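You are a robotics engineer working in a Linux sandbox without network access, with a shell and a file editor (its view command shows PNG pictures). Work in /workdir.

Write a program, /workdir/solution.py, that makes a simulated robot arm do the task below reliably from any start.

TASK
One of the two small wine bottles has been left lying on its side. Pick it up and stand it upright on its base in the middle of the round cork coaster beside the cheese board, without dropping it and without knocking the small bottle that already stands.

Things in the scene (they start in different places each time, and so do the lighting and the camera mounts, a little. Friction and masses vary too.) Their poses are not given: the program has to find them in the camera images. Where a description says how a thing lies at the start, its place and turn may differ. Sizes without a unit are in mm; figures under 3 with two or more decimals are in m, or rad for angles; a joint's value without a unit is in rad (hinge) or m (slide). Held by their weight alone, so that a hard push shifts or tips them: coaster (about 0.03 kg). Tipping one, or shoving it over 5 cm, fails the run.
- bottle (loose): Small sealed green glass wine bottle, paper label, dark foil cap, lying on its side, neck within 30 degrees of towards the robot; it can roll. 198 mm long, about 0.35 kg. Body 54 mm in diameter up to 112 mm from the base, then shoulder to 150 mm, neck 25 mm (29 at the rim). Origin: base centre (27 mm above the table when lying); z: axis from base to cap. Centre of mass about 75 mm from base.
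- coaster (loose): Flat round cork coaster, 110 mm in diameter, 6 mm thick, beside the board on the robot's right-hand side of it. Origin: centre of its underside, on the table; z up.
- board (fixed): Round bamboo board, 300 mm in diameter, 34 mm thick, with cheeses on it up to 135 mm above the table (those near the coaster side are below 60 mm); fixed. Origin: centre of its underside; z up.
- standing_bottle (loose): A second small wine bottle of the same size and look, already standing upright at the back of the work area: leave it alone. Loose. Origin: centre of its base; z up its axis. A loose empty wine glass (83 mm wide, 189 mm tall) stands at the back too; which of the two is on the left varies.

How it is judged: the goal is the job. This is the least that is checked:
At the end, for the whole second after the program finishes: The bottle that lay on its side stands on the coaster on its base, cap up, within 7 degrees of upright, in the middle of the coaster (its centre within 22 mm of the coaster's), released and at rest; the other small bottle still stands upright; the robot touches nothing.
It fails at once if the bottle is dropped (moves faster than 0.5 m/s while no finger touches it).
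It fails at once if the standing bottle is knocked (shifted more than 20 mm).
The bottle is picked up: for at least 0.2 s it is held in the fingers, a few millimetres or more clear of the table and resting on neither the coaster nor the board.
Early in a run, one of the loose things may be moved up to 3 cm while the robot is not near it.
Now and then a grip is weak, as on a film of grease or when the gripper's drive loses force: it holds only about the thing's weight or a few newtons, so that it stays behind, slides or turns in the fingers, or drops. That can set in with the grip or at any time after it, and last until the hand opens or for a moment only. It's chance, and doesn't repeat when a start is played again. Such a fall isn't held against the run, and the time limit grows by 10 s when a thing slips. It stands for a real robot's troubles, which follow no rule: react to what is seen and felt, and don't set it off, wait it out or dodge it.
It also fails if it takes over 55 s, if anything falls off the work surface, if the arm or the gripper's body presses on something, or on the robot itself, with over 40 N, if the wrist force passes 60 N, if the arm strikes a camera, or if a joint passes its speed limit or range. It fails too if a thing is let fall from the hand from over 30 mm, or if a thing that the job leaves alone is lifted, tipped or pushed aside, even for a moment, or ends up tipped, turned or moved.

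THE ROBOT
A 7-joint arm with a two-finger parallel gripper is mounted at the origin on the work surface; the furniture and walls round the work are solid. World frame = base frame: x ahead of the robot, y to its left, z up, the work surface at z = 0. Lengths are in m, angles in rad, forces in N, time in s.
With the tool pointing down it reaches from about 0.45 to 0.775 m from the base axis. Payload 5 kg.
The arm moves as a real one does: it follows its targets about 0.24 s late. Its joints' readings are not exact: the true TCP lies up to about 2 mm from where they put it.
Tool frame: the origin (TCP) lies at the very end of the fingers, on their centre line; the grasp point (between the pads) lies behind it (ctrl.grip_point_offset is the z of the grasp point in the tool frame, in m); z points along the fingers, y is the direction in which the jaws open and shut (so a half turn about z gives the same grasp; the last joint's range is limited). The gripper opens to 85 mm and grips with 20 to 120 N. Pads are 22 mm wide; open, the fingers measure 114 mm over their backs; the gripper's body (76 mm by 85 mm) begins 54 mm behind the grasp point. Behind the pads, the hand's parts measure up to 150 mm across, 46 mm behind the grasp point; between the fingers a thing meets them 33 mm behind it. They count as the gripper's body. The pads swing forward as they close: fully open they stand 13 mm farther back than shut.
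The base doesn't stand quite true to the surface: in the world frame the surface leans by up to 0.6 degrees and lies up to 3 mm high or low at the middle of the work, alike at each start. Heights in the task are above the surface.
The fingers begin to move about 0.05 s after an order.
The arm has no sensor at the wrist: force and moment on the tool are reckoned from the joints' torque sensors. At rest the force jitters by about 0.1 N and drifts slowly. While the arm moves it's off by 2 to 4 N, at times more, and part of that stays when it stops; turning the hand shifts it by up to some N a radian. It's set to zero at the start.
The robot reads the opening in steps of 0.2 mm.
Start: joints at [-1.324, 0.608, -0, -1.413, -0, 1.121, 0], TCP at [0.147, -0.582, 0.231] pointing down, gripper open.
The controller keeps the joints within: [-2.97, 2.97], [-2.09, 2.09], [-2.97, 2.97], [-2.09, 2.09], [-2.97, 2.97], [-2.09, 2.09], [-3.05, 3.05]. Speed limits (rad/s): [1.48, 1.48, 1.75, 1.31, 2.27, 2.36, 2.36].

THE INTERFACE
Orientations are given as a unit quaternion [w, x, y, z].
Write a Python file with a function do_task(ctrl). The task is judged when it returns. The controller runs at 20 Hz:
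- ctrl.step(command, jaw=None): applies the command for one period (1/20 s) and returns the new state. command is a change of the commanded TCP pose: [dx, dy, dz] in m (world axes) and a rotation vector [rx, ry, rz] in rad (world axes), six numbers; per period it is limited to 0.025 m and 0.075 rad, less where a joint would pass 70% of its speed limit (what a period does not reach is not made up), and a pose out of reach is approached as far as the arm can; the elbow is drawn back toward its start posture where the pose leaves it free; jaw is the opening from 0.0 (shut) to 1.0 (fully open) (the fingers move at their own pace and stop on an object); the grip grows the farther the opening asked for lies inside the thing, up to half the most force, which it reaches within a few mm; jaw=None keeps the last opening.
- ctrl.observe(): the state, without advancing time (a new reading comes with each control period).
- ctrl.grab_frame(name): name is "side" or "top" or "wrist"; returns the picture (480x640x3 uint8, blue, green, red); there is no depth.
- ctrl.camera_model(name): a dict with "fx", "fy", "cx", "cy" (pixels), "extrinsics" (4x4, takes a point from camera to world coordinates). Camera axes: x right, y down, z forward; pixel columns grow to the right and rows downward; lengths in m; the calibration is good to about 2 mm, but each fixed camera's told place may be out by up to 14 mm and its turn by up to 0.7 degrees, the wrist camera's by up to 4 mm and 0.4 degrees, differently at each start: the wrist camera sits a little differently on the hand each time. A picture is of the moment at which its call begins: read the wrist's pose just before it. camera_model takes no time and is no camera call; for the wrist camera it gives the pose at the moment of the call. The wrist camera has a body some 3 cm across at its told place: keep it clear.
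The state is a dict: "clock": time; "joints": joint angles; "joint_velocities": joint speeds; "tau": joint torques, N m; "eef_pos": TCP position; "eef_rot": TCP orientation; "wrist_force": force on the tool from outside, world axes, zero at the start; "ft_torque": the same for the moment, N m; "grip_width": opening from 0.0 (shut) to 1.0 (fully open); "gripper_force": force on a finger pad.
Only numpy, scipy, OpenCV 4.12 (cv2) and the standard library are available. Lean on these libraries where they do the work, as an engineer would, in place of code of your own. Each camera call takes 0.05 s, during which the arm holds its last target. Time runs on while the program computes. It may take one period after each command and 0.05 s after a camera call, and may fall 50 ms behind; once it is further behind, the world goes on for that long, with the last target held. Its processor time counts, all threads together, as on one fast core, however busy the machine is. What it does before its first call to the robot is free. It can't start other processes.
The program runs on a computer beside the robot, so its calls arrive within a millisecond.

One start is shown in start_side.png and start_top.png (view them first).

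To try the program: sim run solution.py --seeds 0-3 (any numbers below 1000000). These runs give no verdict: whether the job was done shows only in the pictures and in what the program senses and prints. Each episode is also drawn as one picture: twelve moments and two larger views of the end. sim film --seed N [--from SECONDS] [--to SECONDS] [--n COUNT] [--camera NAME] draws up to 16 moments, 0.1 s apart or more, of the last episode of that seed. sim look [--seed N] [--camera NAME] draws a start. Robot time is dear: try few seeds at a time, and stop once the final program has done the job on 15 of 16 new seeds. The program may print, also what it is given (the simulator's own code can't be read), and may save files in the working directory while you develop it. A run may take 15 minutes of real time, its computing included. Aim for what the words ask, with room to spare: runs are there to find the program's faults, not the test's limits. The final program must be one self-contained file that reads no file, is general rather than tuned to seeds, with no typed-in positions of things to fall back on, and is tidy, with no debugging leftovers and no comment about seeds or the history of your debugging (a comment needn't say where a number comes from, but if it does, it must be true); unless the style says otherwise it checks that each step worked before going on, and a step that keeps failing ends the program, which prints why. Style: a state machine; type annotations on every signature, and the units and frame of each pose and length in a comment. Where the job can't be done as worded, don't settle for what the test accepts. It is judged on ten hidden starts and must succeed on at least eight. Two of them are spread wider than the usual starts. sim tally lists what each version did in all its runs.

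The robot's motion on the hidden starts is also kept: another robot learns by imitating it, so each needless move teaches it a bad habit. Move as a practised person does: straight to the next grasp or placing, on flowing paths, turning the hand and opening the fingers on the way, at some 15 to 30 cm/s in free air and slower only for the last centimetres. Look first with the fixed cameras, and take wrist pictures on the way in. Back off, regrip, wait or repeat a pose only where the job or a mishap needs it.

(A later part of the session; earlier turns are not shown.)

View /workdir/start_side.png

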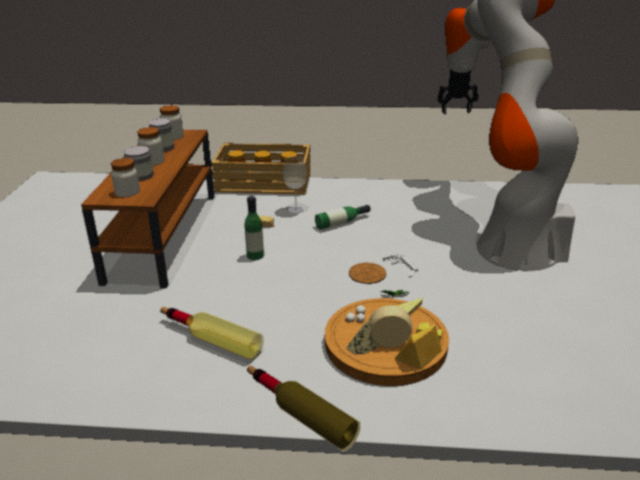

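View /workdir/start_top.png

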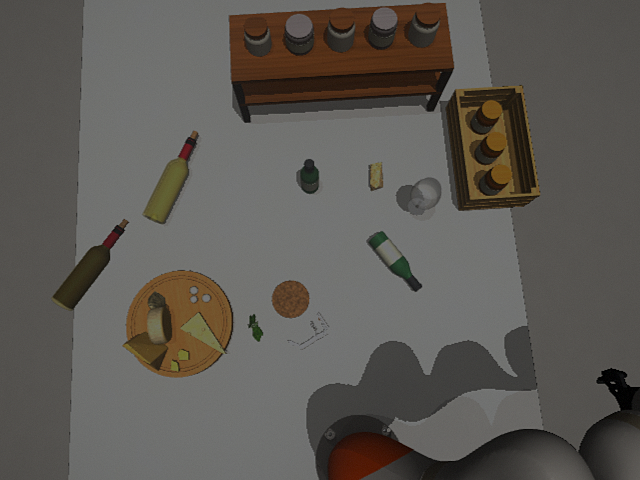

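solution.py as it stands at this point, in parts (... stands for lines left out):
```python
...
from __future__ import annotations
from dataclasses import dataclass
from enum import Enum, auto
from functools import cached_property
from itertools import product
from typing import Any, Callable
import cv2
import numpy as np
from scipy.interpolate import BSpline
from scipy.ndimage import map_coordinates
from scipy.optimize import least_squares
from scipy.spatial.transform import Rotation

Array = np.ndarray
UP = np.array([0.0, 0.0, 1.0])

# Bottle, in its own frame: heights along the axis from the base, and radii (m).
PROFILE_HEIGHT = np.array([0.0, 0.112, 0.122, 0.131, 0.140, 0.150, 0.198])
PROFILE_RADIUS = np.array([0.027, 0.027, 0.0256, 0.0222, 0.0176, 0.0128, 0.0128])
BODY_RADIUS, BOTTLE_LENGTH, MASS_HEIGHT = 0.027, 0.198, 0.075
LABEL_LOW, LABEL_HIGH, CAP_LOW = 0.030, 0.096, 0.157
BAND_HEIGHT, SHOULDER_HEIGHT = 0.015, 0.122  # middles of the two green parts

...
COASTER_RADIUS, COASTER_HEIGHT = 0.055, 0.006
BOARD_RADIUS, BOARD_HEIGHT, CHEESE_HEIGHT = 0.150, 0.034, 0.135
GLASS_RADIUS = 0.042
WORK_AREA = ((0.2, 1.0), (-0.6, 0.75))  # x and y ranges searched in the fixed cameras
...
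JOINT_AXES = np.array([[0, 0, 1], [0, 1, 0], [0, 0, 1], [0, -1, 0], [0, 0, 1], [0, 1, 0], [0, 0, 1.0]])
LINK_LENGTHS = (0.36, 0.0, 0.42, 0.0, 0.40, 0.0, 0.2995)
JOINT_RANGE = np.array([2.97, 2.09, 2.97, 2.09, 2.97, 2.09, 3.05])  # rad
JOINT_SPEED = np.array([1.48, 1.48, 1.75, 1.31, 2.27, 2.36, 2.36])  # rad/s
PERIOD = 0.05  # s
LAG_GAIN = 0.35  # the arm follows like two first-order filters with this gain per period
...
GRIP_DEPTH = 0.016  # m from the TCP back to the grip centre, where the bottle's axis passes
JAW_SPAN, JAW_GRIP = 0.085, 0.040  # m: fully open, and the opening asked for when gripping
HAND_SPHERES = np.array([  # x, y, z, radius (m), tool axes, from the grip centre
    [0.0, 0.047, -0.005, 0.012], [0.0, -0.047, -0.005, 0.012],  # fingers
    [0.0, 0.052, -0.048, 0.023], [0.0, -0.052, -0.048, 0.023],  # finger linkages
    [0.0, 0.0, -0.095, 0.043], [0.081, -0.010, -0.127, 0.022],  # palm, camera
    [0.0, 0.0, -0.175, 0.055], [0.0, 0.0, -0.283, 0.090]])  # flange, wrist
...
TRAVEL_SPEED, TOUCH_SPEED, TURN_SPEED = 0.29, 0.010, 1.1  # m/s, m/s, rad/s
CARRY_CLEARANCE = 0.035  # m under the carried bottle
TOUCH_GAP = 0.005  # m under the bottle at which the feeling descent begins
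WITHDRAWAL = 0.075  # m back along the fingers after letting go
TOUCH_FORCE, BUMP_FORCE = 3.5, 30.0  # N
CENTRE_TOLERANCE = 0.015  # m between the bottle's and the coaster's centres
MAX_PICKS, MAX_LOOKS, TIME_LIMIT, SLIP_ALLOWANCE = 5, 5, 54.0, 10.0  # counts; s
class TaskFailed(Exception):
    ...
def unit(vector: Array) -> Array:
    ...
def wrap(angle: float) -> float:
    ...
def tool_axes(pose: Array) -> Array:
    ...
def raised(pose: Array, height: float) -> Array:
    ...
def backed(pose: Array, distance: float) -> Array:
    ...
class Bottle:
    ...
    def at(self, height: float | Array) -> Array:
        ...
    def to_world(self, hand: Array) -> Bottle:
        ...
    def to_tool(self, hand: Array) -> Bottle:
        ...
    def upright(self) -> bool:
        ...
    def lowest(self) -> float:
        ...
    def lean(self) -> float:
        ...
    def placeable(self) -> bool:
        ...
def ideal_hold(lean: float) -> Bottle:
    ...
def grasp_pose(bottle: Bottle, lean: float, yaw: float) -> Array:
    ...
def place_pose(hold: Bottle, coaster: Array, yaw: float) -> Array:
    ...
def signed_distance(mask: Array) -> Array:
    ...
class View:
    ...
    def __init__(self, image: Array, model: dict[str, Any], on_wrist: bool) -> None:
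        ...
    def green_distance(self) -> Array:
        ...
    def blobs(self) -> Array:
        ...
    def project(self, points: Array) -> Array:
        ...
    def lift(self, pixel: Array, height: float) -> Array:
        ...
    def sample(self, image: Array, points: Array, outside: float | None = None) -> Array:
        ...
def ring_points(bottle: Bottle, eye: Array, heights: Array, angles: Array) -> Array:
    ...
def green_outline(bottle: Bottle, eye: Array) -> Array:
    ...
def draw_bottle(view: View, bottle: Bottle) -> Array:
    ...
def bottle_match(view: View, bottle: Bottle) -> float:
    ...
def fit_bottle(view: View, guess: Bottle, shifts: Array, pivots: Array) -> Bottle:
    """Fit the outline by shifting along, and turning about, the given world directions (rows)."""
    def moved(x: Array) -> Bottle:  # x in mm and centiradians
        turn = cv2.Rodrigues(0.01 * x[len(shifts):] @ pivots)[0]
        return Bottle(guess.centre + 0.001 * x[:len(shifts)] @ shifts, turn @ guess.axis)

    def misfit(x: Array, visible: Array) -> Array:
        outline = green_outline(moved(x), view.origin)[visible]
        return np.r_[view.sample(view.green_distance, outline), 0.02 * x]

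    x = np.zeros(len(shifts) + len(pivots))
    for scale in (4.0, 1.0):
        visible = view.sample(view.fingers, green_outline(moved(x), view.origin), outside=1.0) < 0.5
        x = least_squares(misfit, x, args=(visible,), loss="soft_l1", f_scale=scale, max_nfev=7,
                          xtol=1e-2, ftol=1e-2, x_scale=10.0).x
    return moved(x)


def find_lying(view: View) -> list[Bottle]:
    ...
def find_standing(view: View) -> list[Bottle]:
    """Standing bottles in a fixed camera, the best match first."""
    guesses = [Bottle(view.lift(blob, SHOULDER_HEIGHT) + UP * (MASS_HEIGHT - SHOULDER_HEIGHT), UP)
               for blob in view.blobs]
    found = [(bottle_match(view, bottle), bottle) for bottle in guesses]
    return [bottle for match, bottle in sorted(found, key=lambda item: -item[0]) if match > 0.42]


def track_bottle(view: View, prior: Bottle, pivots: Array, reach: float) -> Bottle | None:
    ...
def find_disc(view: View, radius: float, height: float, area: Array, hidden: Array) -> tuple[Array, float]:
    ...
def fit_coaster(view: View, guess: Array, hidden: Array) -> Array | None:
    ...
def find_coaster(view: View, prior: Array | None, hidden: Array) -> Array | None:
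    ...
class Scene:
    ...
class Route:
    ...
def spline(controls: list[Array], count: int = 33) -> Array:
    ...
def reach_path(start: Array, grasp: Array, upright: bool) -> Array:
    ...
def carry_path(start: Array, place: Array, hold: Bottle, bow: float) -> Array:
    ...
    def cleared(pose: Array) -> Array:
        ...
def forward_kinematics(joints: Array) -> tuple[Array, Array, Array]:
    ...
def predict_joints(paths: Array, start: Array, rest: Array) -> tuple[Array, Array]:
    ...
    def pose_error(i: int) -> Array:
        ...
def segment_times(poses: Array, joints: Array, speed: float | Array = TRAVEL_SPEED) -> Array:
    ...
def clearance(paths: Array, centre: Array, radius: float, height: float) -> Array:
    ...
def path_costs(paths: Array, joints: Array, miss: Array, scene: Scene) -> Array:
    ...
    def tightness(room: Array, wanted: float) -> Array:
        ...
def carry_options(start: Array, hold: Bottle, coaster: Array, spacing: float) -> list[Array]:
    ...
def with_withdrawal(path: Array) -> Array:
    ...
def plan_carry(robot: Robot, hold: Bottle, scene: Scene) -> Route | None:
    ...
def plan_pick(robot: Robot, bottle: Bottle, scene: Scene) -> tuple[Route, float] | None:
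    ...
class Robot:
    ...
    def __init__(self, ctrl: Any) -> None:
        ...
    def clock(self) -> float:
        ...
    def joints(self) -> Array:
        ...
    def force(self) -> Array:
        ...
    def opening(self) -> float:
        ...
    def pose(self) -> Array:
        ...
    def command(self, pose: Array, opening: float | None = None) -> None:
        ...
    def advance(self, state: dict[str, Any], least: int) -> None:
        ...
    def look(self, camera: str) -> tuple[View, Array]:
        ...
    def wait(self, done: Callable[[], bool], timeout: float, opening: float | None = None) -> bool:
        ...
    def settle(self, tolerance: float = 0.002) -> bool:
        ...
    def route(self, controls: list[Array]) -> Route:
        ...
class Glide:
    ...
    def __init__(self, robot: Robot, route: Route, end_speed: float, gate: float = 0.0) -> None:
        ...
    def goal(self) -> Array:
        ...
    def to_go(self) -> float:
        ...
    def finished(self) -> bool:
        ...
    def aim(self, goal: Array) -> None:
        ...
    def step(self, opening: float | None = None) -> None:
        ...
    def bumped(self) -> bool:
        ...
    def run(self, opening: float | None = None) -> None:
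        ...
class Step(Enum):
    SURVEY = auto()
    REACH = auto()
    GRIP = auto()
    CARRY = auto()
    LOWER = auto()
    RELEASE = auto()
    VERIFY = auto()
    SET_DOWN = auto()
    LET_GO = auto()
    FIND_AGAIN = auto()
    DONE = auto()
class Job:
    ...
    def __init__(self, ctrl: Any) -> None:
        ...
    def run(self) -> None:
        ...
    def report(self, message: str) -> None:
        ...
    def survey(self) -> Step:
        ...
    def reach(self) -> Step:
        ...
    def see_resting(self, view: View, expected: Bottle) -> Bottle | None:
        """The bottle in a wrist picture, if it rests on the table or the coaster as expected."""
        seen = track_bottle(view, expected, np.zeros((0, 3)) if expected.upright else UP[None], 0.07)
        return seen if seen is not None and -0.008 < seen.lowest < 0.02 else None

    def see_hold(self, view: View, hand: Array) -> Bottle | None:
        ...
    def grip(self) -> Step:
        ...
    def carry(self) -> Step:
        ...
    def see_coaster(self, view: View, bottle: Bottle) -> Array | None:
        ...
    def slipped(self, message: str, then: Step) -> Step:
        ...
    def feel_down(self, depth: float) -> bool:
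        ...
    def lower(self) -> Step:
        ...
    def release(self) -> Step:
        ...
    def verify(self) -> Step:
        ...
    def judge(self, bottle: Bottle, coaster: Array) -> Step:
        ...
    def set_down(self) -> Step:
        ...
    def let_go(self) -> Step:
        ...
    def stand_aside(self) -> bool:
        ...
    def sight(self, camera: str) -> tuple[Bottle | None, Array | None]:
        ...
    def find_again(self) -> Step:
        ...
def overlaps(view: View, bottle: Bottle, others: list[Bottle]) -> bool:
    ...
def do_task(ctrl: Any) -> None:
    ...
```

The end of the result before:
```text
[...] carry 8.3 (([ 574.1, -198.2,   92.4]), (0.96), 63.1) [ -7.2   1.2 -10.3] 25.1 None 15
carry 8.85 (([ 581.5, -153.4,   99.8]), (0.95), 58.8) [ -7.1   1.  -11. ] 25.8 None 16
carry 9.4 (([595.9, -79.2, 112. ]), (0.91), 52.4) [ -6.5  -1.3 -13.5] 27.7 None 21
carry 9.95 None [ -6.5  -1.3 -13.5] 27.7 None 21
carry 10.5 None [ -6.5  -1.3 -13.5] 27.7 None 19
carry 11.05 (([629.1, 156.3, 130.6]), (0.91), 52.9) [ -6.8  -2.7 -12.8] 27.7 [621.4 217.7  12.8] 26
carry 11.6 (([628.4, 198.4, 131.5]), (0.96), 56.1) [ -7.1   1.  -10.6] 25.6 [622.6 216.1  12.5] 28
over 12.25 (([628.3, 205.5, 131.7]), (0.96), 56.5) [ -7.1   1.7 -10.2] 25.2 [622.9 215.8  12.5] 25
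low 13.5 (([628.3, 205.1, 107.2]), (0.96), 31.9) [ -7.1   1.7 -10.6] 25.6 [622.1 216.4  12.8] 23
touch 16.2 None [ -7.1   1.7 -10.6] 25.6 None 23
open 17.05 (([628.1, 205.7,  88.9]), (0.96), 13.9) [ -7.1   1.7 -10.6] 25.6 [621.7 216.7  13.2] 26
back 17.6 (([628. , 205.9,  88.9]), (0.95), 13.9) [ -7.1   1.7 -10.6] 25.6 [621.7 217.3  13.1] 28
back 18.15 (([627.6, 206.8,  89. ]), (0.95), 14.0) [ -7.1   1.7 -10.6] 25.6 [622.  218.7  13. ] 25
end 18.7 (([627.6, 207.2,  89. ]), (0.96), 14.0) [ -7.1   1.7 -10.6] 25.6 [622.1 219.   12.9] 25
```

```bash
cd /workdir; python3 - <<'E'
import re
s=open('solution.py').read()
s=s.replace('''        visible = view.sample(view.fingers, green_outline(moved(x), view.origin), outside=1.0) < 0.5
''','''        outline = green_outline(moved(x), view.origin)
        drawn = view.sample(cv2.blur((draw_bottle(view, moved(x)) // 2) * 100, (7, 7)), outline)
        visible = (drawn > 10) & (drawn < 90) & (view.sample(view.fingers, outline, outside=1.0) < 0.5)
''')
s=s.replace('''    found = [(bottle_match(view, bottle), bottle) for bottle in guesses]
''','''    fitted = [fit_bottle(view, guess, np.eye(3)[:2], NO_PIVOT) for guess in guesses]
    found = [(bottle_match(view, bottle), bottle) for bottle in fitted]
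''')
s=s.replace("np.zeros((0, 3)) if","NO_PIVOT if").replace("UP = np.array([0.0, 0.0, 1.0])\n","UP = np.array([0.0, 0.0, 1.0])\nNO_PIVOT = np.zeros((0, 3))\n")
open('solution.py','w').write(s)
E
OMP_NUM_THREADS=1 python3 tv.py | sed 's/np.float64//g;s/array//g;s/np\.//g'
python3 - <<'E'
import solution as S,pickle,numpy as np,cv2
log,pics=pickle.load(open('d/p2.pkl','rb'))
o=[]
for f in (14,19,16,20):
    im=cv2.imread(f'pics/look_{f}.png');v=S.View(im,pics[0][3],False)
    o.append(cv2.resize(np.hstack([im[140:330,270:490],cv2.cvtColor(v.green*255,8)[140:330,270:490]]),None,fx=2,fy=2,interpolation=0))
p=[p for p in pics if p[1]=='touch'][0];v=S.View(p[4],p[3],True)
cv2.imwrite('m.png',np.vstack([np.hstack(o[:2]),np.hstack(o[2:]),cv2.resize(np.hstack([p[4],np.dstack([v.fingers,v.green,v.orange])*255]),(1760,660))]))
E
```

View /workdir/m.png

```text
topstart L [(([ 583.4, -207.4]), (0.86)), (([ 600. , -215.7]), (0.68))] S [(([ 784.2, -252.5]), (0.78), False), (([ 784.2, -252.5]), (0.78), False), (([ 544., -186.]), (0.46), True), (([ 637.3, -228.9]), (0.44), True)] C [631.2 213.2] 0.99 B [515.  497.1] 0.97 98
sidestart L [(([ 572.4, -167.5]), (0.79)), (([ 587.2, -180. ]), (0.72))] S [(([ 767.9, -200.5]), (0.71), False), (([ 767.9, -200.5]), (0.7), False)] C [615.1 244.1] 0.98 B [504.3 529.3] 0.9 98
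topover L [] S [(([ 784.3, -252.9]), (0.79), False), (([ 784.3, -252.5]), (0.79), False), (([659.8, 210.6]), (0.54), False)] C None 0.6 B [515.  497.1] 0.97 50
sideover L [] S [(([632.7, 155.8]), (0.88), False), (([632.8, 155.8]), (0.87), False), (([ 768. , -200.8]), (0.71), False)] C [614.9 244.2] 0.98 B [504.3 529.3] 0.91 63
topend L [] S [(([641.7, 205.6]), (0.76), False), (([ 784.8, -253.3]), (0.71), False)] C None 0.61 B [515.  497.1] 0.97 43
sideend L [] S [(([622.5, 229.3]), (0.77), False), (([622.5, 229.5]), (0.76), False), (([ 768.4, -201.9]), (0.71), False)] C [615.2 244.2] 0.68 B [504.3 529.3] 0.91 63
1 L [(([ 583.4, -207.4]), (0.86)), (([ 600. , -215.7]), (0.68))] S [(([ 784.2, -252.5]), (0.78), False), (([ 784.2, -252.5]), (0.78), False), (([ 544., -186.]), (0.46), True), (([ 637.3, -228.9]), (0.44), True)] C [631.2 213.2] 0.99 B [515.  497.1] 0.97 91
2 L [(([657.3,   3.9]), (0.9)), (([671.7,  14.6]), (0.64))] S [(([829.8, 180.4]), (0.77), False), (([829.7, 180.9]), (0.76), False)] C [552.2 170. ] 0.99 B [525.7 475.7] 0.98 84
3 L [(([ 509.8, -175.6]), (0.81)), (([ 525.7, -180. ]), (0.63))] S [(([ 789.3, -234.2]), (0.7), False), (([ 789. , -234.1]), (0.69), False), (([ 465.6, -162.4]), (0.44), True)] C [578.2 251.2] 0.99 B [472.1 540. ] 0.96 77
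4 L [(([ 625.9, -193.3]), (0.84)), (([ 643.5, -198.3]), (0.66))] S [(([800.7, 147. ]), (0.72), False), (([800.6, 147.3]), (0.72), False), (([ 581.6, -179.2]), (0.46), True)] C [473.6 202.8] 0.99 B [504.3 497.1] 0.97 78
5 L [(([565.4, -62.8]), (0.84)), (([582.1, -67.3]), (0.66))] S [(([788.5, 112.8]), (0.79), False), (([788.2, 113.4]), (0.77), False), (([625. , -77.5]), (0.47), True), (([524.3, -51.4]), (0.47), True)] C [565.3 146.7] 0.99 B [493.6 465. ] 0.89 79
6 L [(([ 612.9, -120.8]), (0.81)), (([ 628.8, -128.7]), (0.65))] S [(([ 718.7, -229.2]), (0.72), False), (([ 576. , -102.1]), (0.5), True), (([ 665.2, -145.7]), (0.44), True)] C [492.8 207.5] 0.99 B [461.4 540. ] 0.87 89
9 L [(([ 565.7, -192.5]), (0.79)), (([ 579.1, -204.3]), (0.64))] S [(([818.8, 179.1]), (0.69), False), (([818.3, 179.7]), (0.67), False), (([ 534.6, -164.5]), (0.51), True), (([ 609.3, -228.3]), (0.42), True)] C [570.9 184.1] 0.99 B [493.6 550.7] 0.97 76
10 L [(([465.8, -87.4]), (0.85)), (([479.1, -98.9]), (0.64))] S [(([761.1, 129.6]), (0.76), False), (([761.1, 129.6]), (0.76), False), (([427.2, -53.7]), (0.5), True), (([ 513.3, -128.7]), (0.49), True)] C [486.1 183.8] 0.99 B [525.7 443.6] 0.97 78
11 L [(([516.6,  67.7]), (0.8)), (([533.3,  66.1]), (0.62))] S [(([ 743. , -228.6]), (0.72), False), (([ 743.2, -228.3]), (0.72), False), (([580.5,  61.3]), (0.5), True), (([466.9,  71.4]), (0.46), True)] C [468.7 208.9] 0.99 B [482.9 561.4] 0.97 77
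12 L [(([664.6,   8.7]), (0.82)), (([683.5,   6.9]), (0.67))] S [(([ 793.4, -297.3]), (0.72), False), (([ 793.6, -296.9]), (0.7), False), (([624.2,  13.4]), (0.51), True), (([723.4,   3.4]), (0.46), True)] C [528.4 160.9] 1.0 B [568.6 432.9] 0.97 85
13 L [(([536.9, -72.1]), (0.88)), (([550.5, -62.6]), (0.62))] S [(([749.9, 150.2]), (0.79), False), (([750. , 150.2]), (0.79), False), (([497.1, -99.5]), (0.48), True)] C [533.6 266.8] 0.99 B [440.  572.1] 0.96 80
14 L [(([559.5,   3.5]), (0.81)), (([572.8,  -9.6]), (0.65))] S [(([829.2, 113.3]), (0.59), False), (([524.3,  38.1]), (0.47), True), (([604.2, -41. ]), (0.47), True), (([394. , 294.4]), (0.43), False)] C [529.9 146.7] 0.98 B [472.1 529.3] 0.88 79
15 L [(([513.8, -49.6]), (0.83)), (([530.9, -48.8]), (0.63))] S [(([ 730.6, -246.3]), (0.76), False), (([ 730.4, -246.8]), (0.75), False), (([577.8, -45.1]), (0.42), True)] C [634.6 127.5] 0.99 B [515.  497.1] 0.91 81
16 L [(([ 526.8, -207.4]), (0.81)), (([ 542.4, -216.7]), (0.65))] S [(([ 488.9, -184. ]), (0.44), True)] C [497.4 234.8] 1.0 B [504.3 540. ] 0.91 69
17 L [(([603.4, -74.9]), (0.79))] S [(([841.1, 147.2]), (0.74), False), (([840.8, 148. ]), (0.73), False), (([563.8, -65.8]), (0.45), True), (([661.6, -86.9]), (0.44), True)] C [630.  182.2] 0.99 B [504.3 475.7] 0.97 78
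18 L [(([506.6, -85.8]), (0.81)), (([522.6, -91.9]), (0.63))] S [(([752.8,  90.6]), (0.75), False), (([752.8,  90.6]), (0.75), False), (([ 564.2, -107. ]), (0.44), True), (([468.7, -70.8]), (0.44), True)] C [524.7 253.1] 0.98 B [482.9 550.7] 0.96 76
19 L [(([ 488.2, -195.5]), (0.72))] S [(([ 744.3, -245.1]), (0.65), False), (([ 443.5, -181.3]), (0.43), True)] C [503.5 212.5] 0.99 B [472.1 572.1] 0.96 67
20 L [(([538.7,  18.3]), (0.78))] S [(([ 732.3, -273.2]), (0.75), False), (([ 732.2, -273.7]), (0.75), False), (([591.5, -15.1]), (0.47), True), (([496. ,  46.6]), (0.44), True), (([373.5, 298.7]), (0.43), False)] C [557.5 222.2] 0.98 B [515.  475.7] 0.98 77
app 0.7 None [-229.  -500.7  210.4] 1.1 None 13
app 1.35 None [-125.5 -419.8  178.1] 6.0 None 13
app 2.0 (([ 574.2, -197. ,   32.3]), (0.88), 5.3) [ -47.5 -268.7  142.9] 13.4 None 23
app 2.65 (([ 573.1, -201.3,   30.6]), (0.95), 3.6) [ -28.  -106.9  115.5] 20.4 None 21
app 3.3 (([ 573.1, -204.2,   30.1]), (0.96), 3.1) [-46.9 -11.5  86.1] 24.5 None 18
pre 3.95 (([ 573. , -204.5,   30.2]), (0.96), 3.2) [-50.8   0.3  81.1] 25.0 None 17
down 4.6 (([ 573.1, -204.6,   30.6]), (0.96), 3.6) [-40.6   0.2  58.9] 25.0 None 17
down 5.25 (([ 573.2, -204.7,   31.1]), (0.96), 4.1) [-13.1  -0.7   0.4] 25.0 None 19
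at 5.8 (([ 573.2, -204.6,   31.7]), (0.97), 4.7) [ -7.8  -0.9 -10.6] 25.0 None 18
grip 6.85 (([ 573. , -206.6,   31.6]), (0.97), 4.3) [ -7.4   1.  -10.3] 25.3 None 21
lift 7.3 (([ 572.6, -206.5,   40.8]), (0.97), 13.2) [ -7.4   1.  -10.4] 25.4 None 19
lift 7.75 (([ 572.9, -206.7,   77.8]), (0.97), 50.4) [ -7.5   1.1 -10.2] 25.3 None 18
carry 8.3 (([ 574. , -198.1,   92.3]), (0.97), 62.6) [ -7.4   1.1 -10.3] 25.4 None 17
carry 8.85 (([ 581.3, -153.2,   99.7]), (0.96), 58.5) [ -7.3   0.9 -11.1] 26.0 None 18
carry 9.4 (([595.8, -78.5, 110.7]), (0.91), 51.9) [ -7.   -1.7 -12.3] 26.9 None 21
carry 9.95 None [ -7.   -1.7 -12.3] 26.9 None 23
carry 10.5 None [ -7.   -1.7 -12.3] 26.9 None 23
carry 11.05 (([629.4, 157. , 130.6]), (0.91), 52.8) [ -7.2  -3.  -12.3] 27.3 [621.4 217.7  12.8] 25
carry 11.6 (([628.7, 198.4, 131.7]), (0.97), 56.4) [ -7.2   0.8 -10.8] 26.0 [622.6 216.1  12.5] 28
over 12.25 (([628.5, 205.6, 131.8]), (0.97), 56.5) [ -7.3   1.4 -10.2] 25.5 [622.9 215.8  12.5] 27
low 13.5 (([628.5, 205.2, 107.3]), (0.97), 31.9) [ -7.2   1.5 -10.6] 25.8 [622.1 216.4  12.8] 24
touch 16.2 None [ -7.2   1.5 -10.6] 25.8 None 21
open 17.05 (([628.1, 206.3,  89. ]), (0.97), 14.0) [ -7.2   1.5 -10.6] 25.8 [621.7 216.7  13.2] 26
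back 17.6 (([628. , 206.2,  89. ]), (0.96), 14.0) [ -7.2   1.5 -10.6] 25.8 [621.7 217.3  13.1] 29
back 18.15 (([627.6, 206.9,  89. ]), (0.95), 14.0) [ -7.2   1.5 -10.6] 25.8 [622.  218.7  13. ] 26
end 18.7 (([627.6, 207.2,  89. ]), (0.96), 14.0) [ -7.2   1.5 -10.6] 25.8 [622.1 219.   12.9] 25
```

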